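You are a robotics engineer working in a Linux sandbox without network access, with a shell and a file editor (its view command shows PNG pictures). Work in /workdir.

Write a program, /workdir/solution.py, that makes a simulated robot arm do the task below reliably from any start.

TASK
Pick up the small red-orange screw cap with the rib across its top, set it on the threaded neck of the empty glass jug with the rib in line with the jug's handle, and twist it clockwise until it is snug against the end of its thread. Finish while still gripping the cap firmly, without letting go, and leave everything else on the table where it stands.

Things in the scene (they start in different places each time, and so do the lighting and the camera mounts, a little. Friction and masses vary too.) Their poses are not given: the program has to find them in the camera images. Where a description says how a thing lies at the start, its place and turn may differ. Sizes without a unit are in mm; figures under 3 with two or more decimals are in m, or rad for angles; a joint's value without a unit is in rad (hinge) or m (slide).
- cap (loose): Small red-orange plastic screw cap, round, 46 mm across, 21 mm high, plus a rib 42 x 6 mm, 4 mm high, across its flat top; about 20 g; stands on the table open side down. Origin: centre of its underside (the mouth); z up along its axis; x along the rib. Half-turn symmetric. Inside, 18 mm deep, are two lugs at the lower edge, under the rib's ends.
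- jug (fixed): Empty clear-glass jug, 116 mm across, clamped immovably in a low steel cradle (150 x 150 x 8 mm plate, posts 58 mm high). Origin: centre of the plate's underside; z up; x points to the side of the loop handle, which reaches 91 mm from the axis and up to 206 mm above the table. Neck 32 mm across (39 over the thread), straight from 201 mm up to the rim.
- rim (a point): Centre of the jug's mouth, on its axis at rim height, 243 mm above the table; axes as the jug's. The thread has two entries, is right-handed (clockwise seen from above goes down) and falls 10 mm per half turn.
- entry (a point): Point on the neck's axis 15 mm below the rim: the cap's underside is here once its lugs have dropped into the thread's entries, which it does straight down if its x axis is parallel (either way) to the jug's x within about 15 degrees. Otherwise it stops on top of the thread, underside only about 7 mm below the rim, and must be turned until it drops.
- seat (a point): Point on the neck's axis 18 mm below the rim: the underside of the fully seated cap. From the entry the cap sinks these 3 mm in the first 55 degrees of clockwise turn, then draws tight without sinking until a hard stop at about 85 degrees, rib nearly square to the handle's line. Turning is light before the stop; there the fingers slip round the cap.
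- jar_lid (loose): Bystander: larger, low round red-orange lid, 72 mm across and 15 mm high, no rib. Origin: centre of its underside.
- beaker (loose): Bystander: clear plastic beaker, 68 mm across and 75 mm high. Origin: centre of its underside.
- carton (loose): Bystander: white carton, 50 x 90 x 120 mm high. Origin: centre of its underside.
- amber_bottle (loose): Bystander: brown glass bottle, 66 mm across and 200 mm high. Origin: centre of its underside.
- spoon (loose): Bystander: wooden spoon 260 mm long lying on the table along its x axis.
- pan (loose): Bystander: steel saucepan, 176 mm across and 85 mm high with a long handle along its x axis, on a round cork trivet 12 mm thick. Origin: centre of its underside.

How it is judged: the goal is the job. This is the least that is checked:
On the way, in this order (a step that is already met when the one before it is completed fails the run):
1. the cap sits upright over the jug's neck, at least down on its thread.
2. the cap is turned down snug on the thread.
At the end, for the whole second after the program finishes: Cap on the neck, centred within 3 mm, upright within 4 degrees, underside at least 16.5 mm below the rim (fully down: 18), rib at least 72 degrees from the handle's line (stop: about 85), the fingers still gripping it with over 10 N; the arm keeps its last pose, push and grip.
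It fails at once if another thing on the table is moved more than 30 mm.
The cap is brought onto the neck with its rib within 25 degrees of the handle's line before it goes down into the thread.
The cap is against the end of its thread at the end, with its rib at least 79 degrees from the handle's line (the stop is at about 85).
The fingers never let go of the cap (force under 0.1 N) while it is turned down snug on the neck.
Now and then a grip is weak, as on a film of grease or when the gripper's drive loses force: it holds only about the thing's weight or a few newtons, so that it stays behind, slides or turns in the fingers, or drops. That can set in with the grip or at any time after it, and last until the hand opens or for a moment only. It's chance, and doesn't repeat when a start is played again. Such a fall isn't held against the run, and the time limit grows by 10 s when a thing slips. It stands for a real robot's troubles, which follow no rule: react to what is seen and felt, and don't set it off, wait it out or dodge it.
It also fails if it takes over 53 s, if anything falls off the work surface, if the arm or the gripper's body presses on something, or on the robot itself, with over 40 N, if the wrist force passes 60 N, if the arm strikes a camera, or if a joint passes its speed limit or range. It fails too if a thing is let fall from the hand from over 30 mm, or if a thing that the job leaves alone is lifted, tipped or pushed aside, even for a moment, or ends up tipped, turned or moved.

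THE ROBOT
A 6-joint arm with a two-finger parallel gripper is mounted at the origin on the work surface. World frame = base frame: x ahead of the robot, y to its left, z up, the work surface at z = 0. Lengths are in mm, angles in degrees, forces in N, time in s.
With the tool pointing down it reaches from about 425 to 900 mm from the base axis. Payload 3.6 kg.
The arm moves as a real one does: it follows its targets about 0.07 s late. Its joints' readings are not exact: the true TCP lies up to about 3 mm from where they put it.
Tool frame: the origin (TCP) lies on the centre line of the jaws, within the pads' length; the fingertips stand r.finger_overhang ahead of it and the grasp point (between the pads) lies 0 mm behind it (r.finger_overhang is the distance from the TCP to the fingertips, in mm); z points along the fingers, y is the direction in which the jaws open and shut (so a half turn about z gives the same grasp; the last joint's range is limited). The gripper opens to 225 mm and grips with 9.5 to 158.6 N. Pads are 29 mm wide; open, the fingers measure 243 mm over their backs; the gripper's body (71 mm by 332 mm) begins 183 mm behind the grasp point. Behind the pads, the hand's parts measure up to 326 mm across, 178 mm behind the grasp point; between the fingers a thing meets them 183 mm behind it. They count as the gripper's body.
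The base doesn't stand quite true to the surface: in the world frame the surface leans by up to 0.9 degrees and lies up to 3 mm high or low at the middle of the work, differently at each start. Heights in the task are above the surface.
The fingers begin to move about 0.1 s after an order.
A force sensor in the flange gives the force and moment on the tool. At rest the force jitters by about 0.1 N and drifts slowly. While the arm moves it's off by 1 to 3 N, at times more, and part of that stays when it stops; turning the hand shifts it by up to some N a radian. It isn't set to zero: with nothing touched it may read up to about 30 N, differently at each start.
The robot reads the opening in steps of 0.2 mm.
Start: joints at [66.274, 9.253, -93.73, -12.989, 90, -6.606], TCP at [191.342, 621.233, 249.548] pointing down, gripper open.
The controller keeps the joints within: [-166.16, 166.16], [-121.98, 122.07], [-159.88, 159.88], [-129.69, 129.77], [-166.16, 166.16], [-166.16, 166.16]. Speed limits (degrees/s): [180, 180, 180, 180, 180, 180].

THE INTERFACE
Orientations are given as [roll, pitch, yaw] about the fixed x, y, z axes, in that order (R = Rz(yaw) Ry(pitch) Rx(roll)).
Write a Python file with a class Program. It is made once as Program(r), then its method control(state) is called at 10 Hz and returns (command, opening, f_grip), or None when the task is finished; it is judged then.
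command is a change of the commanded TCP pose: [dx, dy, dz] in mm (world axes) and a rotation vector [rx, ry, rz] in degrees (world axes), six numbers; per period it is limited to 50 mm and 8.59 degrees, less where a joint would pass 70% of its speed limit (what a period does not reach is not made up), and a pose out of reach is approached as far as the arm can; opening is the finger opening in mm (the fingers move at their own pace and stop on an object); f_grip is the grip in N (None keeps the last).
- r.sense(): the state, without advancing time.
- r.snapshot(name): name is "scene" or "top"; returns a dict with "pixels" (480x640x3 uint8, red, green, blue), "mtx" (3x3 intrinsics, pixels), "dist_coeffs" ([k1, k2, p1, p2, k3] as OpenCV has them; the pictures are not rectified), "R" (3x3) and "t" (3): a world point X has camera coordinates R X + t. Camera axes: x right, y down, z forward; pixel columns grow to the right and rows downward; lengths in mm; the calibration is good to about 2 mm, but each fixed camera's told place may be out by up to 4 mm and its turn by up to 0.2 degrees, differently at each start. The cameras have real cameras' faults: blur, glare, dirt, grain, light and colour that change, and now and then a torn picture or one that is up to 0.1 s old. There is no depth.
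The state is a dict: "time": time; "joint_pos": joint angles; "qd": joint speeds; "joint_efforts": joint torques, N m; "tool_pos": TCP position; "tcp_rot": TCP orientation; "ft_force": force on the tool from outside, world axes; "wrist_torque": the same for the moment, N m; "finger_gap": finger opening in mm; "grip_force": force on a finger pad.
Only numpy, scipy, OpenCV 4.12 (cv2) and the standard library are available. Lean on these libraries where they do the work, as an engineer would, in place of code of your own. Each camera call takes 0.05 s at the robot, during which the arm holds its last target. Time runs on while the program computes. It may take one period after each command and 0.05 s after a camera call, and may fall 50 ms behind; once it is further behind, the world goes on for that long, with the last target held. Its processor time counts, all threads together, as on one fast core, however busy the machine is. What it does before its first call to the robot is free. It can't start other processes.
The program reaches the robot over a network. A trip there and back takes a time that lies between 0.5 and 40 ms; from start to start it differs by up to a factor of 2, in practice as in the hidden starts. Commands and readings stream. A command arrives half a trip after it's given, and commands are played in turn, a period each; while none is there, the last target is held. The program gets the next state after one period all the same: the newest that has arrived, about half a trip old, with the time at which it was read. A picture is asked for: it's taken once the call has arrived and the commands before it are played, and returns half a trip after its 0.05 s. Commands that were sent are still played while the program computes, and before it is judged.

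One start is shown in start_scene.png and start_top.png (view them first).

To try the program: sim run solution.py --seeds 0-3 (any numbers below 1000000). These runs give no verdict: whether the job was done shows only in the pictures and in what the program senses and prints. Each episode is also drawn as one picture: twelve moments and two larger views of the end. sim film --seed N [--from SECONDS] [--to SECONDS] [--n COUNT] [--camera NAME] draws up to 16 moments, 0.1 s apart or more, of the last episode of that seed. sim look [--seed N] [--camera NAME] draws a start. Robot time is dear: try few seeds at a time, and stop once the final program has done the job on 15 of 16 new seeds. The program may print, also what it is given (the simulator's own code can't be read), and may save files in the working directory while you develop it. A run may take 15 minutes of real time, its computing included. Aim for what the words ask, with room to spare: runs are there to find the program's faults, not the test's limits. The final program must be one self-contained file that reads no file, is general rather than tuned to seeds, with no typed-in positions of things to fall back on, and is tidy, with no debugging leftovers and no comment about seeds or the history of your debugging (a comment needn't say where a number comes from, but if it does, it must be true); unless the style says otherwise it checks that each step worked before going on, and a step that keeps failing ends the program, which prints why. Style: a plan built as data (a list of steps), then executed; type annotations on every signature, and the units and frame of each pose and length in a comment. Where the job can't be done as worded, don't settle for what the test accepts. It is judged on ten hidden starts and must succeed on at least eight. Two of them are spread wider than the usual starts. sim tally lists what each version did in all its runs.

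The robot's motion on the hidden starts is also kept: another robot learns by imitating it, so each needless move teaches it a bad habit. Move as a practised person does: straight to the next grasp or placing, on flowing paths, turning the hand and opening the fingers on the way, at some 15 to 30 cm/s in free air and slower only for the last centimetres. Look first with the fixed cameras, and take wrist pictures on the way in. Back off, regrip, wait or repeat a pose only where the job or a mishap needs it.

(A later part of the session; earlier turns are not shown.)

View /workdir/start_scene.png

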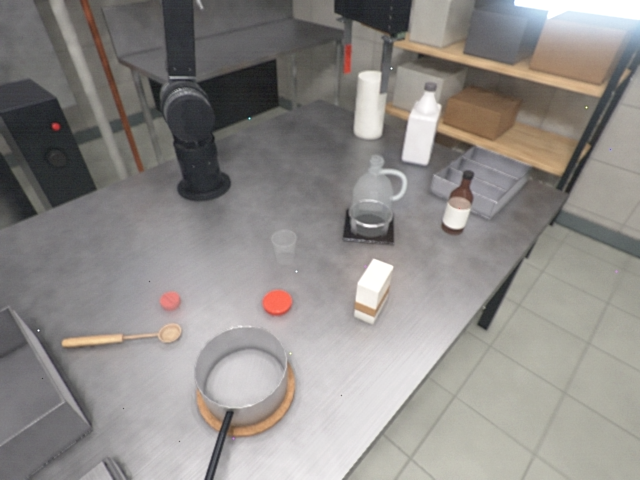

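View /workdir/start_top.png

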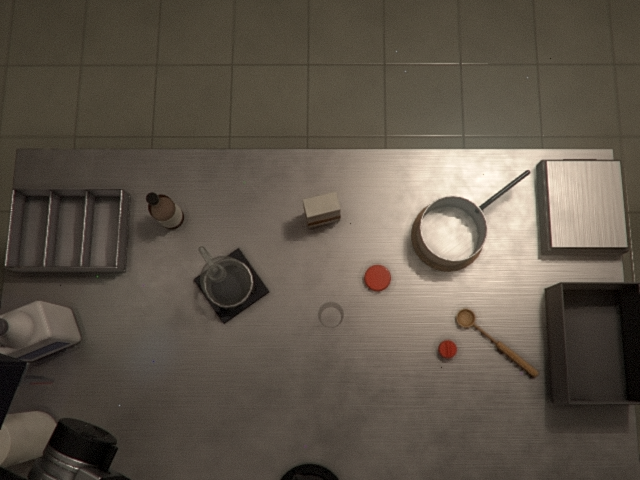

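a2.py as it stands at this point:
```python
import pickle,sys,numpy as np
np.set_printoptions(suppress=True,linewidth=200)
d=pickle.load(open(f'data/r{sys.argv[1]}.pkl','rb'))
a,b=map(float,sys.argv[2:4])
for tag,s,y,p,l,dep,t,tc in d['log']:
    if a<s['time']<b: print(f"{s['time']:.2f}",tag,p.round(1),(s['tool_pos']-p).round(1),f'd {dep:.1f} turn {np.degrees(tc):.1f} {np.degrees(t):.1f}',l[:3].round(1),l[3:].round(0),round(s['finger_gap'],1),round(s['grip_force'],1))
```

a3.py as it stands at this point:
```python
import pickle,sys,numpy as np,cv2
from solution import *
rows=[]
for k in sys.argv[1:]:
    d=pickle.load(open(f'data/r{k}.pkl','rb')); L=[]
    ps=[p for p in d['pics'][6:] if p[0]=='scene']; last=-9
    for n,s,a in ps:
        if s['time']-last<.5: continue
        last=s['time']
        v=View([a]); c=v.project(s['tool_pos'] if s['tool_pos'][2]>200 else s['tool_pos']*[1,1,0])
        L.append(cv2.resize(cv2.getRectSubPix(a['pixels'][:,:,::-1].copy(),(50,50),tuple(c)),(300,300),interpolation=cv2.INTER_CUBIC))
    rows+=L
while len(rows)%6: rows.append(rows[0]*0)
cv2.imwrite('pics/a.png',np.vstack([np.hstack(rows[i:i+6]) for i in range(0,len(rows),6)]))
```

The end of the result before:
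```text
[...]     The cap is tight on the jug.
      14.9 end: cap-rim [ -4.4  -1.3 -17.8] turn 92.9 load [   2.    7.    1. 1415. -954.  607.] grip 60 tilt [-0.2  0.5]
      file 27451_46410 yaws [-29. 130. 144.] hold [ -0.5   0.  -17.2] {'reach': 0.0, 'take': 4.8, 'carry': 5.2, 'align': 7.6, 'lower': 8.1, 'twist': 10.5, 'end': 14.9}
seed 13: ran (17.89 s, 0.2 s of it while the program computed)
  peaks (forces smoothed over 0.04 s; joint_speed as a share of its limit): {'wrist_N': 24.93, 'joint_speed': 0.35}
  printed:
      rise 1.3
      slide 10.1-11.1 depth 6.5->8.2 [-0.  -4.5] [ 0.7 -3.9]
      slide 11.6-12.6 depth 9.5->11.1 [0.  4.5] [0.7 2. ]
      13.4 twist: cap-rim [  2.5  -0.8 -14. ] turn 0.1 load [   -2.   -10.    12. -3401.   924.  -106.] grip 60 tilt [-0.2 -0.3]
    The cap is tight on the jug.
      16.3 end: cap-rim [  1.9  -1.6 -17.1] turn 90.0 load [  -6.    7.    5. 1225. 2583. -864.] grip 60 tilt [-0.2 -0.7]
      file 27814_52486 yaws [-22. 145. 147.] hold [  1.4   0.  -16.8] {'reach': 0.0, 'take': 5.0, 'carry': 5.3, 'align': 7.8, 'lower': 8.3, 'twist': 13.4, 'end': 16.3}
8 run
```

```bash
cd /workdir; python3 a2.py 26322_9717 9.7 17 | cut -c1-150; echo; python3 a2.py 27076_87031 6.3 7.1 | cut -c1-150; python3 a2.py 27076_87031 17.5 29| cut -c1-150; echo; python3 a2.py 27451_46410 10.3 15| cut -c1-150; python3 a3.py 26322_9717 27076_87031 26318_14764
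```

View /workdir/pics/a.png

```text
9.71 align [528.2 178.2 267.7] [0.9 1.  5.5] d -13.5 turn 0.0 -0.0 [ 0.3 -0.6  1.1] [ 10. -10.   3.] 45.4 4.8
9.81 align [527.9 178.1 265.8] [0.9 1.1 5.8] d -11.8 turn 0.0 -0.0 [ 0.8 -0.9  1.7] [ 23. -12.   7.] 45.4 4.8
9.91 lower [527.9 178.1 264.7] [0.3 0.9 4. ] d -8.8 turn 0.0 -0.0 [ 0.4 -0.8  0.2] [ 26.  24. -10.] 45.4 4.8
10.01 lower [527.9 178.1 263.5] [-0.   0.5  3.1] d -6.7 turn 0.0 -0.0 [ 0.2 -0.4 -0.3] [ 7. 21. -2.] 45.4 4.8
10.11 lower [527.9 178.1 262.5] [0.  0.5 3.1] d -5.8 turn 0.0 -0.0 [-0.4 -0.3  0.8] [14. 13. 23.] 45.4 4.8
10.21 lower [527.9 178.1 261.4] [0.1 0.4 3.4] d -5.0 turn 0.0 -0.0 [ 0.2 -0.7  0.7] [19.  6. -4.] 45.4 4.8
10.31 lower [527.9 178.1 260.4] [0.1 0.4 3.7] d -4.2 turn 0.0 -0.0 [ 0.6 -0.7  0.6] [16.  9. -2.] 45.4 4.8
10.41 lower [527.9 178.1 259.3] [0.2 0.4 4. ] d -3.5 turn 0.0 -0.0 [ 0.5 -0.7  0.5] [ 9. 13.  7.] 45.4 4.8
10.51 lower [527.9 178.1 258.3] [0.2 0.4 4.2] d -2.7 turn 0.0 -0.0 [ 0.7 -0.8  0.7] [22. 22.  6.] 45.4 4.8
10.61 lower [527.9 178.1 257.4] [0.2 0.4 4.4] d -2.0 turn 0.0 -0.0 [ 0.7 -0.5  1. ] [13. 13.  2.] 45.4 4.8
10.71 lower [527.9 178.1 256.4] [0.2 0.4 4.4] d -1.0 turn 0.0 -0.0 [ 0.6 -1.   1.2] [ 1. -1. -6.] 45.4 4.8
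10.81 lower [527.9 178.1 255.4] [0.2 0.4 3.8] d 0.6 turn 0.0 -0.0 [ 0.2 -0.5  0.5] [ 7. 30.  9.] 45.4 4.8
10.91 lower [527.9 178.1 254.3] [0.1 0.4 3.4] d 2.1 turn 0.0 -0.0 [ 0.6 -1.   0.4] [16. 16. -6.] 45.4 4.8
11.01 lower [527.9 178.1 253.3] [0.1 0.4 3. ] d 3.5 turn 0.0 -0.0 [0.5 0.  0.8] [23. 11.  0.] 45.4 4.8
11.11 lower [527.9 178.1 252.1] [0.1 0.4 2.9] d 4.8 turn 0.0 -0.0 [ 0.5 -0.3  0.1] [23. 11. -6.] 45.4 4.8
11.21 lower [527.9 178.1 251. ] [0.1 0.4 2.9] d 5.9 turn 0.0 -0.0 [ 0.4 -0.1  0.4] [ 4.  5. -7.] 45.4 4.8
11.31 lower [527.9 178.1 250. ] [0.1 0.4 2.7] d 7.0 turn 0.0 -0.0 [ 0.2 -0.3  0.6] [23. -2.  7.] 45.4 4.8
11.41 lower [527.9 178.1 248.9] [0.1 0.4 2.8] d 8.2 turn 0.0 -0.0 [ 0.6 -0.5  0.2] [20.  5. -2.] 45.4 4.8
11.51 lower [527.9 178.1 248.3] [0.1 0.4 2.3] d 9.2 turn 0.0 -0.0 [ 0.3 -0.5  0.6] [13. 17. -1.] 45.4 4.8
11.61 lower [527.9 178.1 247.6] [0.1 0.4 1.9] d 10.3 turn 0.0 -0.0 [ 0.9 -1.2  0.4] [27. 13.  5.] 45.4 4.8
11.71 regrip [527.9 178.1 247.6] [0.1 0.4 1.2] d 10.2 turn 0.0 -0.0 [ 0.4 -0.9  0.7] [25. 23.  0.] 45.4 4.8
12.08 regrip [527.9 178.1 247.6] [0.1 0.4 0.5] d 10.2 turn 0.0 -0.0 [ 0.4 -0.9  0.7] [15. 27. -2.] 45.4 4.8
12.18 regrip [527.9 178.1 247.6] [0.1 0.4 0.5] d 10.2 turn 0.0 -0.0 [ 0.6 -1.3  0.5] [-16. -22.  12.] 49.2 0.0
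12.28 regrip [527.9 178.1 247.6] [0.1 0.4 0.5] d 10.2 turn 0.0 -0.0 [ 0.2 -1.   0.9] [21.  1.  2.] 53.5 0.0
12.38 regrip [528.  178.5 246.4] [0.  0.  1.8] d 10.2 turn 0.0 -0.0 [ 0.6 -1.2  0.8] [26.  2.  8.] 54.0 0.0
12.48 regrip [528.  178.5 246.4] [ 0.  -0.   1.8] d 10.2 turn 0.0 -0.0 [-0.1 -1.4  0.6] [-18. 100.   8.] 54.0 0.0
12.58 regrip [528.  178.5 246.4] [0.3 0.1 1. ] d 11.0 turn 0.0 0.0 [ 0.7 -1.3  0.4] [ 17. -11.  -4.] 54.0 0.0
12.68 regrip [528.  178.5 246.4] [0.2 0.  0.5] d 11.5 turn 0.0 0.1 [0. 0. 0.] [0. 0. 0.] 54.0 0.0
12.78 regrip [528.  178.5 246.4] [0.2 0.  0.5] d 11.5 turn 0.0 0.1 [0.5 0.  0.4] [ 5.  5. -3.] 54.0 0.0
12.88 regrip [528.  178.5 246.4] [0.2 0.  0.5] d 11.5 turn 0.0 0.1 [0.1 0.3 0.6] [ 34.  22. -17.] 50.2 0.0
12.98 regrip [528.  178.5 246.4] [0.2 0.  0.5] d 11.4 turn 0.0 0.1 [0.1 0.2 0.1] [  6. -17.  -6.] 44.7 60.0
13.08 lower [528.  178.5 245.7] [0.2 0.  1.2] d 11.4 turn 0.0 0.1 [ 0.3 -0.2  0.1] [-18.   2.   3.] 44.5 60.0
13.18 lower [528.  178.5 245. ] [0.2 0.  1.9] d 11.4 turn 0.0 0.1 [0.5 0.1 0. ] [ -1. -12.   1.] 44.5 60.0
13.28 lower [528.  178.5 244.8] [0.6 0.1 2. ] d 11.5 turn 0.0 0.1 [-0.5  0.2  5.1] [-95. 301.   2.] 44.7 60.0
13.38 lower [527.9 178.5 244.7] [1.1 0.2 2.1] d 11.5 turn 0.0 0.1 [-4.2 -1.6 12.1] [-474. 1665.    7.] 44.7 60.0
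13.48 twist [527.9 178.5 245.1] [1.1 0.2 1.7] d 11.5 turn 2.0 0.1 [-6.5 -2.1 14.7] [-660. 2378.    6.] 44.7 60.0
13.58 twist [527.9 178.4 244.9] [0.8 0.2 1.4] d 12.1 turn 6.0 0.2 [1.  0.8 5.1] [ 232. -238.   31.] 45.4 20.0
13.68 twist [527.9 178.4 244.6] [0.8 0.3 1.5] d 12.1 turn 11.0 2.0 [-0.1  1.3  5.9] [387.  58.  38.] 45.4 20.0
13.78 twist [527.9 178.3 244.5] [1.  0.3 1.6] d 12.2 turn 16.0 5.7 [0.5 1.6 7.3] [209.  93.  28.] 45.4 20.0
13.88 twist [527.9 178.3 244.4] [1.1 0.4 1.7] d 12.2 turn 21.0 10.6 [0.3 0.7 8. ] [242.  33.  20.] 45.4 20.0
13.98 twist [527.9 178.2 244.3] [1.2 0.5 1.7] d 12.3 turn 26.0 15.5 [0.8 1.1 8.7] [247. -26.  28.] 45.4 20.0
14.08 twist [528.  178.2 244.4] [1.3 0.3 1.5] d 12.3 turn 31.0 20.5 [-1.3  0.4 10.9] [-247.  435.   55.] 45.4 20.1
14.18 twist [528.  178.2 244.9] [1.3 0.2 1. ] d 12.4 turn 34.2 25.5 [-8.  -2.5 19.8] [-1087.  3358.   275.] 45.4 20.2
14.28 twist [528.1 178.1 245.3] [ 0.7 -0.3 -0.1] d 13.2 turn 34.2 30.3 [-2.6 -2.9 13.1] [-1303.  1701.   682.] 45.4 20.1
14.38 twist [528.1 178.  245.8] [ 0.7 -0.7 -0.8] d 13.4 turn 34.2 33.4 [-5.5 -4.3 17.1] [-2049.  2912.  1583.] 44.9 60.1
14.48 twist [528.2 177.8 246.2] [ 0.6 -0.5 -1.2] d 13.3 turn 34.2 34.0 [-1.6 -3.7 12.7] [-1861.  1423.  1276.] 44.9 60.0
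14.58 unscrew [528.3 177.8 246.4] [ 0.6 -0.5 -1.4] d 13.3 turn 30.2 34.0 [-3.  -2.7 10.3] [-1583.  1739.  1184.] 44.9 60.2
14.68 unscrew [528.4 177.7 246.6] [ 0.5 -0.4 -1.6] d 13.3 turn 26.2 34.0 [-1.4 -2.6  9.6] [-1302.  1174.   967.] 44.9 60.1
14.78 unscrew [528.4 177.7 246.6] [ 0.6 -0.4 -1.5] d 13.3 turn 22.2 31.0 [2.2 0.4 2.5] [-471.  -92.   13.] 44.9 60.0
14.88 unscrew [528.5 177.8 246.6] [ 0.6 -0.4 -1.5] d 13.2 turn 18.2 27.0 [1.5 0.3 1.2] [-114. -175.   18.] 44.9 60.0
14.98 unscrew [528.5 177.8 246.6] [ 0.6 -0.5 -1.5] d 13.2 turn 14.2 23.1 [1.5 1.4 1.8] [  86. -174.   27.] 44.9 60.0
15.08 unscrew [528.5 177.9 246.6] [ 0.6 -0.5 -1.4] d 13.2 turn 10.2 19.1 [1.7 0.6 1.8] [  91. -168.   12.] 44.9 60.0
15.18 unscrew [528.6 177.9 246.5] [ 0.6 -0.5 -1.4] d 13.2 turn 6.2 15.1 [1.1 1.  0.7] [  70. -128.   14.] 44.9 60.0
15.28 unscrew [528.6 178.  246.6] [ 0.4 -0.6 -1.6] d 13.4 turn 2.2 11.1 [2.6 1.6 1.4] [ 219. -657.   27.] 44.5 59.8
15.38 unscrew [528.6 178.  246.5] [ 0.4 -0.6 -1.6] d 13.4 turn 0.0 7.1 [ 2.5  1.  -0.6] [ 146. -610.    5.] 44.5 60.0
15.48 lift_off [528.7 178.  247.8] [ 0.5 -0.6 -2.7] d 13.3 turn 0.0 3.2 [ 2.8  2.  -0.1] [ 370. -978.    2.] 44.5 60.0
15.58 lift_off [528.8 178.2 249.1] [ 0.5 -0.7 -4. ] d 13.2 turn 0.0 0.9 [ 4.2  3.6 -0.2] [ 1055. -1488.    -2.] 44.5 60.0
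15.68 lift_off [529.  178.3 250.4] [ 0.3 -0.8 -5.3] d 13.2 turn 0.0 0.4 [ 4.5  3.7 -0.7] [ 1206. -1654.   -20.] 44.5 60.0
15.78 lift_off [529.1 178.4 251.7] [ 0.2 -0.8 -6.6] d 13.2 turn 0.0 0.4 [ 4.   1.4 -0.1] [  581. -1431.   -16.] 44.5 60.0
15.88 lift_off [529.4 178.5 253.1] [-0.4 -0.9 -7.9] d 13.1 turn 0.0 0.3 [11.1  4.  -1.8] [ 1470. -3875.   -10.] 44.5 60.0
15.98 lift_off [530.  178.6 254.7] [-0.9 -1.  -8.6] d 12.2 turn 0.0 0.3 [ 17.7   3.3 -11.2] [ 1395. -6162.   -18.] 44.5 60.0
16.08 end [530.  178.6 254.7] [-1.3 -0.9 -8.4] d 12.0 turn 0.0 0.3 [ 26.3   7.2 -27.3] [ 2958. -9091.    80.] 44.5 60.0

6.35 carry [ 349.1 -293.9   20.4] [-0.1 -0.4 -2.1] d 242.5 turn 53.5 53.5 [-0.2  1.4  6.9] [113. 145.  27.] 45.2 60.0
6.55 carry [ 349.1 -293.9   29.1] [ -0.   -0.5 -10.7] d 242.5 turn 53.5 53.5 [0.3 0.2 3.9] [-100.  -72.   36.] 44.9 13.9
6.65 carry [ 349.1 -293.9   43.5] [ -1.6   1.4 -25. ] d 242.4 turn 53.5 53.5 [ 1.3 -1.3  1.6] [-189. -216.    2.] 45.9 0.7
6.75 carry [ 349.2 -293.8   63.8] [ -4.    4.3 -39.7] d 236.9 turn 53.5 53.5 [-0.3  1.6 -0.3] [62. 16. 25.] 45.9 0.6
6.85 carry [ 350.  -293.4   89.6] [ -4.7   3.7 -51.9] d 223.2 turn 53.5 53.5 [-0.4  0.5  1. ] [ -2. -40.  15.] 42.8 0.0
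6.95 rise [ 350.5 -293.1  105.4] [ -4.9   3.  -48.3] d 203.8 turn 53.5 53.5 [-0.2  0.8  1.2] [ 19. -22.  24.] 17.9 0.0
7.05 rise [ 350.7 -293.   111.3] [ -4.3   2.1 -30.1] d 179.7 turn 53.5 53.5 [0.5 1.  6.6] [-23. -28.   2.] 2.4 0.0
17.54 lower [604.4  91.4 244.9] [-1.4 -1.8  1.1] d 13.1 turn 0.0 0.0 [7.2 2.7 0.4] [ 1046. -2648.    34.] 44.9 60.0
17.64 lower [604.5  91.4 244.8] [-1.4 -1.8  0.8] d 13.6 turn 0.0 0.0 [4.6 0.6 4.2] [  353. -1548.    -3.] 44.9 60.0
17.74 lower [604.5  91.4 244.8] [-1.1 -1.8  0.5] d 13.9 turn 0.0 0.0 [-0.1  0.4  9.3] [363. 163. -56.] 44.9 60.0
17.84 lower [604.5  91.4 244.8] [-0.9 -1.8  0.5] d 13.9 turn 0.0 0.0 [-0.1  0.5  9.7] [306. 310. -46.] 44.9 60.0
17.94 twist [604.6  91.4 245. ] [-1.  -1.8  0.3] d 13.9 turn 2.0 0.0 [-0.3  0.5  9.8] [295. 338. -52.] 44.9 60.0
18.04 twist [604.7  91.5 244.8] [-1.1 -1.9  0.4] d 13.9 turn 6.0 0.0 [0.8 0.2 6.5] [ 228. -163.  -26.] 45.6 20.0
18.14 twist [604.8  91.5 244.8] [-1.3 -1.9  0.4] d 14.0 turn 11.0 1.5 [-0.4 -0.4  8.6] [66. 98. -1.] 45.6 20.0
18.24 twist [604.8  91.5 244.4] [-1.6 -1.9  0.2] d 14.6 turn 16.0 5.3 [ 0.6 -0.3 -0.3] [  28. -132.   32.] 45.4 6.1
18.34 twist [604.9  91.6 244.1] [-2.3 -2.  -0.3] d 15.4 turn 21.0 10.1 [0.3 0.1 0.4] [-42. -77.  43.] 45.6 1.6
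18.44 twist [604.9  91.6 243.8] [-2.3 -2.  -0.2] d 15.6 turn 26.0 15.1 [ 0.1  0.5 -0.3] [-79. -10.  52.] 45.6 1.5
18.54 twist [604.9  91.6 243.4] [-2.2 -2.  -0.3] d 16.0 turn 31.0 20.1 [-0.2 -0.5 -0.5] [-137.    2.   22.] 45.6 1.5
18.64 twist [604.9  91.6 243. ] [-2.2 -2.  -0.4] d 16.5 turn 36.0 25.1 [-0.5  0.2 -0.5] [-244.   40.   42.] 45.6 1.5
18.74 twist [604.9  91.6 242.7] [-2.2 -2.  -0.4] d 16.9 turn 41.0 30.1 [ 0.9  1.  -0.5] [-196.  -94.   42.] 45.9 1.5
18.84 twist [604.9  91.6 242.3] [-2.1 -2.  -0.3] d 17.2 turn 46.0 35.1 [ 0.1  0.8 -0.6] [-252. -156.   -1.] 45.9 1.5
18.94 twist [605.   91.6 242. ] [-2.2 -2.  -0.4] d 17.6 turn 51.0 40.1 [-0.   0.6  0.2] [-354.  -25.  -34.] 45.9 1.5
19.04 twist [605.   91.6 241.7] [-2.2 -2.  -0.4] d 17.9 turn 56.0 45.1 [-0.   1.2 -0.2] [-426.  -73.  -62.] 45.9 1.5
19.14 twist [605.   91.6 241.6] [-2.1 -2.  -0.6] d 18.2 turn 61.0 50.1 [ 0.2  1.5 -0.5] [-459.  -87.  -94.] 45.9 1.5
19.24 twist [605.   91.5 241.5] [-2.2 -2.  -0.9] d 18.6 turn 66.0 55.1 [0.5 1.  0.3] [-554.  -26. -147.] 45.9 1.5
19.34 twist [605.1  91.5 241.5] [-2.2 -1.9 -1. ] d 18.7 turn 71.0 60.1 [-0.5  1.2  0. ] [-572.  168. -231.] 45.6 1.5
19.44 twist [605.1  91.4 241.4] [-2.3 -1.9 -1.1] d 18.8 turn 76.0 65.1 [1.2 1.5 0.6] [-724.  -39. -261.] 45.9 1.5
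19.54 twist [605.1  91.3 241.4] [-2.3 -1.8 -1.1] d 18.9 turn 79.5 70.1 [1.4 0.4 0.7] [-893. -208. -343.] 45.9 1.5
19.64 twist [605.1  91.3 241.4] [-2.3 -1.7 -1.1] d 18.9 turn 81.9 75.0 [0.9 1.  0.1] [-879.  -38. -430.] 45.9 1.5
19.74 twist [605.1  91.2 241.3] [-2.3 -1.6 -1.1] d 19.0 turn 83.5 78.6 [ 0.1  1.4 -0.5] [-765.  203. -518.] 45.9 1.5
19.84 twist [605.1  91.1 241.3] [-2.3 -1.6 -1.1] d 19.0 turn 84.8 81.1 [0.2 1.5 0.5] [-742.  289. -550.] 45.9 1.5
19.94 twist [605.1  91.1 241.1] [-2.2 -1.5 -1. ] d 19.0 turn 86.1 82.9 [-0.3  1.3 -0.9] [-737.  484. -555.] 45.9 1.5
20.04 twist [605.  91. 241.] [-1.2 -1.4 -0.4] d 18.5 turn 87.4 84.4 [-0.5  1.5 -0.4] [-676.  544. -593.] 45.6 1.5
20.14 twist [605.  91. 241.] [-0.7 -1.1  0.1] d 18.2 turn 88.7 85.9 [ 0.1  1.8 -0.2] [-713.  574. -607.] 45.9 1.5
20.24 twist [605.   90.9 240.9] [-0.4 -0.6  0.3] d 17.9 turn 90.0 87.2 [-0.3  1.4  0.3] [-746.  567. -640.] 45.9 1.5
20.34 twist [604.9  90.9 240.8] [-0.1 -0.3  0.5] d 17.8 turn 91.3 88.6 [-0.1  1.8 -0.6] [-750.  568. -669.] 45.9 1.5
20.44 twist [604.9  90.8 240.7] [ 0.  -0.1  0.7] d 17.8 turn 92.6 89.9 [-0.5  1.6 -0. ] [-775.  585. -685.] 45.9 1.5
20.54 twist [604.9  90.7 240.7] [0.1 0.  0.8] d 17.7 turn 93.9 91.2 [-0.   1.9  0.1] [-794.  590. -700.] 45.9 1.5
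20.64 twist [604.8  90.7 240.5] [0.2 0.1 0.7] d 17.9 turn 95.2 92.5 [-0.   1.5 -1. ] [-721.  568. -750.] 45.9 1.5
20.74 twist [604.8  90.6 240.4] [0.2 0.1 0.5] d 18.2 turn 96.5 93.9 [ 0.4  1.1 -0.3] [-801.  547. -754.] 45.9 1.5
20.84 twist [604.7  90.6 240.3] [0.2 0.2 0.5] d 18.3 turn 97.8 95.2 [ 0.6  1.3 -0.4] [-849.  526. -759.] 45.9 1.5
20.94 twist [604.7  90.5 240.3] [0.3 0.3 0.6] d 18.3 turn 99.1 96.5 [ 0.8  0.9 -0.2] [-944.  438. -796.] 45.9 1.5
21.04 twist [604.7  90.4 240.2] [0.3 0.4 0.6] d 18.3 turn 100.4 97.8 [ 1.5  0.5 -0. ] [-1076.   358.  -793.] 46.1 1.5
21.14 twist [604.7  90.3 240.1] [0.3 0.5 0.7] d 18.4 turn 101.7 99.1 [ 1.4  0.9 -0.3] [-1232.   270.  -815.] 46.1 1.5
21.24 twist [604.6  90.1 240.1] [0.3 0.6 0.7] d 18.4 turn 103.0 100.4 [ 1.7 -0.3 -0.3] [-1353.   189.  -854.] 46.4 1.5
21.34 twist [604.6  90.  240. ] [0.3 0.8 0.7] d 18.4 turn 104.3 101.7 [ 1.8 -0.  -0.1] [-1485.   126.  -889.] 46.6 1.5
21.44 twist [604.6  89.8 239.9] [0.4 0.9 0.8] d 18.5 turn 105.6 103.0 [ 2.2 -0.1 -0.5] [-1530.   137.  -895.] 46.6 1.5
21.54 twist [604.6  89.7 239.8] [0.4 1.1 0.8] d 18.5 turn 107.0 104.3 [ 2.3  0.1 -0.2] [-1551.   167.  -930.] 46.8 1.5
21.64 twist [604.6  89.5 239.8] [0.4 1.2 0.8] d 18.6 turn 108.8 105.6 [ 1.4 -0.1  0.5] [-1579.   203.  -972.] 47.1 1.5
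21.74 twist [604.5  89.4 239.7] [0.4 1.1 0.8] d 18.7 turn 111.1 107.0 [ 1.6  0.9 -0.8] [-1101.   524.  -976.] 46.8 1.5
21.84 twist [604.5  89.3 239.6] [0.4 1.  0.8] d 18.7 turn 113.6 108.8 [ 1.2  1.6 -0.4] [ -896.   698. -1010.] 46.8 1.5
21.94 twist [604.4  89.2 239.5] [0.5 1.  0.9] d 18.8 turn 116.1 111.0 [ 0.8  1.5 -0.3] [ -857.   736. -1051.] 46.8 1.5
22.04 twist [604.4  89.1 239.4] [0.6 1.  0.9] d 18.9 turn 118.6 113.4 [0.7 1.6 0.3] [ -868.   785. -1102.] 46.6 1.5
22.14 twist [604.3  89.1 239.3] [0.6 1.  0.9] d 18.9 turn 121.1 115.9 [ 0.7  1.9 -0.3] [ -667.   882. -1156.] 45.6 1.2
22.24 twist [604.3  89.  239.2] [0.7 1.1 1. ] d 19.0 turn 123.6 118.4 [0.9 1.8 0. ] [ -853.   858. -1192.] 45.9 1.5
22.34 twist [604.2  88.9 239.1] [0.7 1.2 1. ] d 19.0 turn 126.1 120.9 [1.3 1.9 0.5] [ -846.   862. -1242.] 45.9 1.5
22.44 twist [604.1  88.8 239. ] [0.8 1.1 1. ] d 19.1 turn 128.6 123.4 [ 0.9  1.9 -0.1] [ -792.   928. -1297.] 45.9 1.5
22.54 twist [604.1  88.7 238.9] [0.9 1.1 1.1] d 19.1 turn 131.1 125.9 [ 1.5  1.5 -0.6] [ -797.   968. -1324.] 45.9 1.5
22.64 turn_back [604.   88.7 238.8] [1.  1.  1.1] d 19.2 turn 126.1 128.4 [1.4 1.6 0.1] [ -790.   996. -1372.] 45.9 1.5
22.74 turn_back [603.9  88.7 238.7] [1.  0.9 1.2] d 19.3 turn 121.1 130.3 [1.1 2.2 0. ] [ -656.  1001. -1422.] 45.9 1.5
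22.84 turn_back [603.8  88.8 238.6] [1.2 0.9 1.2] d 19.3 turn 116.1 126.9 [ 0.6  2.3 -0.1] [ -584.   991. -1373.] 45.9 1.5
22.94 turn_back [603.7  88.8 238.5] [1.2 0.9 1.3] d 19.4 turn 111.1 122.0 [ 0.2  3.  -0.4] [ -622.   937. -1307.] 45.9 1.5
23.04 turn_back [603.6  88.8 238.4] [1.3 0.8 1.3] d 19.4 turn 106.1 117.0 [0.7 2.1 0.5] [ -623.   900. -1160.] 45.9 1.5
23.14 turn_back [603.5  88.8 238.3] [1.4 0.8 1.4] d 19.5 turn 101.1 112.0 [0.4 2.7 0.1] [ -649.   852. -1093.] 45.9 1.5
23.24 turn_back [603.4  88.8 238.2] [1.5 0.8 1.4] d 19.5 turn 96.1 107.0 [ 0.2  1.7 -0.2] [ -632.   794. -1005.] 45.9 1.5
23.34 turn_back [603.3  88.8 238.2] [1.6 0.8 1.5] d 19.5 turn 91.1 102.0 [0.8 0.7 0.2] [-655.  745. -897.] 45.9 1.5
23.44 turn_back [603.2  88.8 238.1] [1.7 0.8 1.5] d 19.5 turn 86.1 97.0 [-0.2  2.2  0.2] [-671.  679. -820.] 45.9 1.5
23.54 turn_back [603.2  88.8 238.1] [1.8 0.8 1.6] d 19.5 turn 81.1 92.0 [0.5 1.7 0.5] [-697.  627. -706.] 45.9 1.5
23.64 turn_back [603.1  88.8 238. ] [1.8 0.8 1.6] d 19.5 turn 76.1 87.0 [0.5 1.4 0.3] [-677.  587. -621.] 45.6 1.5
23.74 turn_back [603.1  88.8 238. ] [1.8 0.8 1.6] d 19.5 turn 76.1 82.0 [-0.3  1.4 -0. ] [-644.  505. -567.] 45.6 1.5
23.84 turn_back [603.1  88.8 238. ] [1.8 0.8 1.6] d 19.6 turn 76.1 77.5 [-0.7  1.5 -0.1] [-653.  456. -443.] 45.6 1.5
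23.94 regrip [603.1  88.8 238. ] [1.8 0.8 1.6] d 21.7 turn 76.1 76.2 [ 0.4  1.5 -0.3] [-640.  384. -440.] 45.6 1.5
24.32 regrip [603.1  88.8 238. ] [0.5 0.1 0.7] d 21.9 turn 76.1 76.2 [0.4 1.3 0. ] [-644.  372. -442.] 45.9 1.5
24.42 regrip [603.1  88.8 238. ] [0.4 0.1 0.6] d 22.0 turn 76.1 76.1 [-0.   1.7  0.2] [-670.  449. -421.] 49.5 0.0
24.52 regrip [603.1  88.8 238. ] [0.3 0.1 0.6] d 22.0 turn 76.1 76.1 [ 0.1  1.4 -0.2] [-647.  443. -435.] 53.5 0.0
24.62 regrip [603.2  88.8 238.7] [ 0.1  0.  -0.1] d 22.0 turn 74.5 76.1 [-0.1  1.5  0.1] [-646.  439. -432.] 54.0 0.0
24.72 regrip [603.3  88.9 239.7] [-0.  -0.  -1.1] d 22.1 turn 68.4 75.9 [0.2 1.7 0.1] [-655.  431. -456.] 54.0 0.0
24.82 regrip [603.4  89.  240.4] [-0.9 -0.1 -2.9] d 23.2 turn 62.2 74.0 [-0.4  0.6 -1.2] [-732.  499. -463.] 54.0 0.0
24.92 regrip [603.4  89.  240.9] [-0.9  0.3 -3.5] d 23.2 turn 56.2 68.7 [0.7 1.6 0.9] [-632.  253. -331.] 54.0 0.0
25.02 regrip [603.5  89.1 241.4] [-1.9  0.3 -4.6] d 23.8 turn 50.1 62.5 [-0.5  1.4 -0. ] [-601.  293. -239.] 54.0 0.0
25.12 regrip [603.6  89.1 241.9] [-2.7  0.2 -5.5] d 24.2 turn 44.1 56.5 [ 0.   1.5 -0.4] [-553.  223. -158.] 54.0 0.0
25.22 regrip [603.6  89.1 242.4] [-3.4  0.2 -6.4] d 24.6 turn 38.0 50.4 [-0.3  1.1 -0.3] [-514.  131. -104.] 54.0 0.0
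25.32 regrip [603.7  89.2 242.8] [-3.8  0.1 -7.1] d 24.9 turn 32.0 44.4 [ 3.7 -0.6  1.5] [ -739. -1152.   -75.] 54.0 1.8
25.42 regrip [603.7  89.2 243.3] [-3.8  0.1 -7.3] d 24.6 turn 26.0 38.3 [3.7 0.1 1.6] [ -493. -1327.   -31.] 54.0 1.9
25.52 regrip [603.8  89.3 243.8] [-4.   0.  -7.5] d 24.3 turn 19.9 32.3 [3.5 0.4 2.4] [ -249. -1043.    26.] 54.0 1.5
25.62 regrip [603.9  89.3 244.3] [-4.1 -0.  -7.7] d 24.0 turn 13.8 26.3 [3.4 0.6 1.6] [-160. -937.   28.] 54.0 1.3
25.72 regrip [604.   89.4 245. ] [-4.3 -0.1 -8.1] d 23.7 turn 7.6 20.2 [0.7 0.1 1. ] [ -39. -598.   36.] 54.0 0.8
25.82 regrip [604.1  89.5 246. ] [-4.6 -0.2 -8.8] d 23.4 turn 1.6 14.1 [0.9 0.8 0.9] [ -53. -357.   65.] 54.0 0.4
25.92 regrip [604.2  89.5 246.7] [-4.8 -0.2 -9. ] d 23.0 turn 0.0 8.0 [ 0.  -0.4  0.5] [-52. -76.  31.] 54.0 0.0
26.02 regrip [604.2  89.5 246.7] [-4.7 -0.2 -8.3] d 22.3 turn 0.0 2.3 [ 0.2 -0.2 -0.3] [ 22. -41.  70.] 54.0 0.0
26.12 regrip [604.2  89.5 246.7] [-4.6 -0.2 -7.7] d 21.6 turn 0.0 0.2 [ 0.3 -0.4 -1.4] [32.  7. 17.] 54.0 0.0
26.22 regrip [604.2  89.5 246.7] [-3.4  0.5 -6.1] d 20.0 turn 0.0 -0.1 [0. 0. 0.] [0. 0. 0.] 54.0 0.0
26.32 regrip [604.2  89.5 246.7] [-2.1  0.9 -4.5] d 18.4 turn 0.0 -0.1 [ 0.  -0.7 -0.2] [ 11.   5. -13.] 54.0 0.0
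26.42 regrip [604.2  89.5 246.7] [-1.2  0.7 -3.1] d 17.0 turn 0.0 -0.1 [-0.1 -0.9  0.1] [-39.  12.  -1.] 50.2 0.0
26.52 regrip [604.2  89.5 246.7] [-0.6  0.5 -1.6] d 15.5 turn 0.0 -0.0 [ 0.4 -0.9  0.1] [-24.  34. -10.] 44.5 60.0
26.62 lower [604.2  89.5 245.5] [-0.6  0.4  0.1] d 15.0 turn 0.0 -0.0 [ 0.2 -0.1 -4.3] [ 80. 104.   3.] 44.5 60.0
26.72 lower [604.2  89.5 244.3] [-0.8  0.4  1.4] d 15.0 turn 0.0 -0.0 [-0.1  0.2 -7.4] [152. 137.  25.] 44.5 60.0
26.82 lower [604.2  89.5 243.1] [-0.8  0.4  2.6] d 15.0 turn 0.0 -0.0 [-0.4  0.6 -7.2] [223. 247.  25.] 44.5 60.0
26.92 lower [604.1  89.5 241.9] [-0.6  0.3  3.8] d 14.9 turn 0.0 -0.0 [ -2.5  -0.4 -12.2] [   3. 1035.   34.] 44.5 60.0
27.02 lower [603.7  89.5 240.4] [0.3 0.3 5.1] d 15.1 turn 0.0 -0.0 [-13.7   0.3  -2.9] [ 130. 4747.   17.] 44.5 60.0
27.12 lower [603.3  89.5 239.6] [0.9 0.4 5.3] d 15.7 turn 0.0 -0.0 [-15.7   0.4   1.8] [ 336. 5739.  -27.] 44.5 60.0
27.22 lower [602.7  89.5 239.1] [1.4 0.4 5.2] d 16.4 turn 0.0 0.0 [-17.6  -0.4   6.7] [  91. 6298.  -25.] 44.5 60.0
27.32 twist [602.3  89.6 239.1] [1.8 0.4 5.1] d 16.4 turn 2.0 -0.0 [-21.7   0.1  15.3] [ 100. 7826.  -44.] 44.5 60.0
27.42 twist [602.3  89.4 238.8] [2.4 0.3 5.7] d 16.2 turn 6.0 0.0 [-3.1 -4.2  0.1] [-1596.  1131.    -8.] 44.9 20.0
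27.52 twist [602.3  89.4 238.4] [2.5 0.2 6. ] d 16.1 turn 11.0 1.6 [-1.  -3.   0.4] [-1029.   500.    20.] 45.2 20.0
27.62 twist [602.3  89.4 238.1] [2.4 0.2 6.1] d 16.4 turn 16.0 5.3 [-0.7 -2.6 -0.5] [-707.  165.   21.] 45.2 20.0
27.72 twist [602.3  89.4 237.8] [2.4 0.2 6.3] d 16.6 turn 21.0 10.2 [-0.7 -1.4  0.1] [-500.  129.   44.] 45.2 20.0
27.82 twist [602.4  89.3 237.5] [2.3 0.3 6.3] d 16.8 turn 26.0 15.1 [-1.3 -3.1  1.3] [-1105.   426.    45.] 45.2 20.0
27.92 twist [602.4  89.1 237.2] [2.4 0.4 6.5] d 16.9 turn 31.0 20.1 [-2.5 -6.1  1.1] [-2167.   728.    68.] 45.2 20.0
28.02 twist [602.3  88.8 237.1] [2.5 0.7 6.5] d 17.0 turn 31.0 25.1 [-3.8 -8.2  5.2] [-2996.  1073.   598.] 45.2 20.0
28.12 twist [602.3  88.4 237.1] [2.8 0.7 6.5] d 17.0 turn 31.0 29.5 [-1.8 -9.9  3.6] [-3359.  1009.  1101.] 44.7 60.0
28.22 twist [602.3  88.1 237.1] [2.7 0.8 6.5] d 17.0 turn 31.0 30.3 [ 0.5 -6.6  1.6] [-2874.  -239.  1112.] 44.7 59.9
28.32 end [602.3  88.1 237.1] [2.7 0.7 6.5] d 17.0 turn 31.0 30.4 [ 0.4 -4.8  1. ] [-2419.  -132.  1050.] 44.7 60.0

10.38 lower [536.8 282.  241.2] [0.5 1.  1.7] d 14.5 turn 0.0 0.0 [-10.8  -5.   12.3] [-2056.  3976.   -26.] 44.9 60.0
10.47 twist [536.7 282.  241.4] [0.7 1.  1.4] d 14.6 turn 2.0 -0.0 [-12.4  -5.   15.3] [-1977.  4602.   -42.] 44.9 60.0
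10.57 twist [536.6 282.  241.2] [0.6 1.  1.4] d 14.8 turn 6.0 0.3 [-5.5 -2.7  7.8] [-1182.  2190.    37.] 45.4 20.0
10.68 twist [536.6 282.  241. ] [0.6 1.  1.5] d 14.9 turn 11.0 2.3 [-4.6 -1.9  8. ] [-897. 1645.   -9.] 45.4 20.0
10.78 twist [536.5 281.9 240.8] [0.6 1.  1.6] d 15.1 turn 16.0 6.2 [-5.4 -3.1  7.1] [-1272.  1927.   -33.] 45.4 20.0
10.88 twist [536.5 281.9 240.6] [0.5 0.9 1.5] d 15.4 turn 21.0 11.0 [-6.7 -3.6  8.3] [-1393.  2305.   -94.] 45.4 20.0
10.97 twist [536.4 281.8 240.4] [0.5 1.  1.4] d 15.6 turn 26.0 16.0 [-6.  -3.4  8.4] [-1495.  2092.  -158.] 45.4 20.0
11.07 twist [536.4 281.8 240. ] [0.5 0.9 1.5] d 15.9 turn 31.0 21.0 [-5.  -1.9  6. ] [-1200.  1971.  -197.] 45.4 20.0
11.18 twist [536.3 281.7 239.7] [0.4 0.9 1.5] d 16.2 turn 36.0 26.0 [-6.4 -3.   6.4] [-1285.  2287.  -225.] 45.4 20.0
11.28 twist [536.2 281.6 239.4] [0.4 1.  1.5] d 16.5 turn 41.0 31.0 [-7.7 -2.9  7.7] [-1573.  2324.  -281.] 45.4 20.0
11.38 twist [536.1 281.5 239.1] [0.4 1.  1.6] d 16.7 turn 46.0 36.0 [-6.2 -2.7  6.1] [-1453.  2001.  -296.] 45.4 20.0
11.47 twist [536.  281.5 238.8] [0.4 1.  1.6] d 17.0 turn 51.0 41.0 [-7.4 -2.3  6.5] [-1212.  2138.  -300.] 45.4 20.0
11.57 twist [535.9 281.4 238.5] [0.3 1.  1.6] d 17.3 turn 56.0 46.0 [-7.9 -1.9  6.9] [-1280.  2413.  -335.] 45.4 20.0
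11.68 twist [535.8 281.3 238.4] [0.3 1.  1.5] d 17.5 turn 61.0 51.0 [-6.8 -1.8  6.3] [-1179.  2301.  -324.] 45.4 20.0
11.78 twist [535.8 281.3 238.3] [0.3 1.  1.3] d 17.8 turn 66.0 56.0 [-5.4 -0.8  4.1] [-887. 1734. -339.] 45.4 20.0
11.88 twist [535.6 281.2 238.2] [0.4 1.1 1.3] d 17.9 turn 71.0 61.0 [-9.6 -1.2  6.6] [-1052.  3140.  -270.] 45.4 20.0
11.97 twist [535.3 281.2 238.3] [0.6 1.1 1.2] d 17.9 turn 75.3 66.0 [-14.6  -2.4  10.8] [-1440.  4941.  -258.] 45.4 20.0
12.07 twist [535.  281.1 238.4] [0.8 1.1 1.1] d 17.9 turn 77.7 70.9 [-17.6  -3.4  13.4] [-1686.  6052.  -256.] 45.4 20.0
12.18 twist [534.7 281.  238.7] [1.1 1.4 0.9] d 17.9 turn 78.8 75.0 [-21.7  -6.3  17.8] [-2877.  7250.  -240.] 44.9 60.0
12.28 twist [534.4 280.9 239. ] [1.4 1.6 0.5] d 17.9 turn 79.2 77.5 [-24.5  -7.   20.7] [-3338.  8180.  -213.] 44.9 60.0
12.38 twist [534.  280.8 239.4] [1.7 1.7 0.1] d 17.9 turn 79.6 78.6 [-24.7  -7.7  20.6] [-3377.  8284.  -147.] 44.9 60.0
12.47 twist [533.6 280.7 239.7] [ 2.1  1.9 -0.2] d 17.9 turn 79.9 79.1 [-25.2  -6.1  20.1] [-2978.  8566.  -226.] 44.9 60.0
12.57 twist [533.2 280.6 240. ] [ 2.5  2.  -0.5] d 17.9 turn 80.3 79.5 [-25.5  -5.9  20.1] [-3069.  8492.  -181.] 44.9 60.0
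12.68 twist [532.9 280.5 240.4] [ 2.9  2.1 -0.9] d 17.9 turn 80.5 79.9 [-25.8  -5.9  20.9] [-3185.  8660.  -216.] 44.9 60.0
12.78 twist [532.7 280.4 241. ] [ 3.   2.1 -1.5] d 18.0 turn 81.0 80.2 [-20.5  -4.4  23.2] [-2477.  6826.  -227.] 44.9 60.0
12.88 twist [532.6 280.4 241.8] [ 3.   2.  -2.3] d 18.0 turn 81.4 80.5 [-18.5  -3.3  24.7] [-2203.  6090.  -180.] 44.9 60.0
12.97 twist [532.5 280.4 241.8] [ 3.   2.  -2.3] d 17.9 turn 83.2 80.9 [-8.7 -0.4  9.1] [-1106.  2761.  -220.] 44.9 60.0
13.07 twist [532.4 280.4 241.8] [ 2.9  2.  -2.2] d 17.8 turn 84.5 81.6 [-4.7  0.4  2.5] [-726. 1289. -193.] 44.9 60.0
13.18 twist [532.4 280.4 241.7] [ 2.3  1.7 -1.9] d 17.6 turn 85.8 83.2 [-0.4  1.7 -0.4] [-332.    5. -244.] 44.9 60.0
13.28 twist [532.3 280.4 240.9] [ 1.6  1.5 -0.7] d 17.2 turn 86.6 84.5 [ 11.   10.7 -18.1] [ 2625. -4324.  -138.] 44.9 60.0
13.38 twist [532.4 280.5 240.2] [ 1.4  1.3 -0. ] d 17.3 turn 87.3 85.7 [ 14.6  10.1 -16.9] [ 2892. -5385.  -163.] 44.9 60.0
13.47 twist [532.4 280.6 239.5] [1.4 1.2 0.6] d 17.3 turn 88.0 86.6 [ 14.8  10.4 -17.8] [ 2889. -5783.  -163.] 44.9 60.0
13.57 twist [532.5 280.7 238.8] [1.3 1.1 1.3] d 17.3 turn 88.6 87.3 [ 15.6  10.5 -18.3] [ 3067. -5876.  -138.] 44.9 60.0
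13.68 twist [532.5 280.8 238. ] [1.2 1.  2.1] d 17.4 turn 89.1 88.0 [ 15.9  11.4 -19.3] [ 3183. -5963.  -162.] 44.9 60.0
13.78 twist [532.6 280.9 237.2] [1.2 0.9 2.8] d 17.4 turn 89.6 88.6 [ 16.2  12.1 -19.8] [ 3281. -6119.  -154.] 44.9 60.0
13.88 twist [532.6 281.  236.4] [1.1 0.8 3.6] d 17.4 turn 90.1 89.1 [ 16.8  13.1 -19.7] [ 3361. -6120.  -119.] 44.9 60.0
13.97 twist [532.7 281.1 235.6] [1.1 0.7 4.4] d 17.4 turn 90.5 89.6 [ 17.2  13.3 -21.3] [ 3278. -6263.   -84.] 44.9 60.0
14.07 twist [532.9 281.2 235.5] [0.9 0.6 4.3] d 17.6 turn 91.7 90.1 [13.8  9.4 -5.8] [ 2250. -5005.   -76.] 44.9 60.0
14.18 twist [533.3 281.3 235.8] [0.6 0.5 3.8] d 17.8 turn 91.7 90.6 [10.7  6.8  3.2] [ 1697. -4348.    66.] 44.9 60.0
14.28 twist [533.6 281.4 236.1] [0.2 0.4 3.5] d 17.8 turn 91.7 91.5 [10.9  7.8  3.6] [ 1790. -4121.   261.] 44.9 60.0
14.38 twist [533.9 281.6 236.3] [-0.1  0.2  3.3] d 17.8 turn 91.7 91.6 [9.8 8.3 4. ] [ 1911. -3802.   252.] 44.9 60.0
14.47 twist [534.2 281.7 236.5] [-0.4  0.1  3. ] d 17.8 turn 93.0 91.7 [9.6 8.4 3.8] [ 1937. -3730.   254.] 44.9 60.0
14.57 twist [534.5 281.8 236.8] [-0.6 -0.   2.9] d 17.8 turn 93.0 91.8 [8.7 8.1 3.5] [ 1717. -3399.   392.] 44.9 60.0
14.68 twist [534.6 282.  236.9] [-0.8 -0.1  2.7] d 17.8 turn 93.0 92.7 [5.2 7.8 2.1] [ 1642. -1998.   705.] 44.9 60.0
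14.78 twist [534.7 282.1 237. ] [-0.8 -0.2  2.6] d 17.8 turn 93.0 92.9 [3.2 7.  1.6] [ 1555. -1342.   608.] 44.9 60.0
14.88 end [534.7 282.1 237. ] [-0.8 -0.2  2.6] d 17.8 turn 93.0 92.9 [2.3 6.6 1.4] [1415. -954.  607.] 44.9 60.0
```

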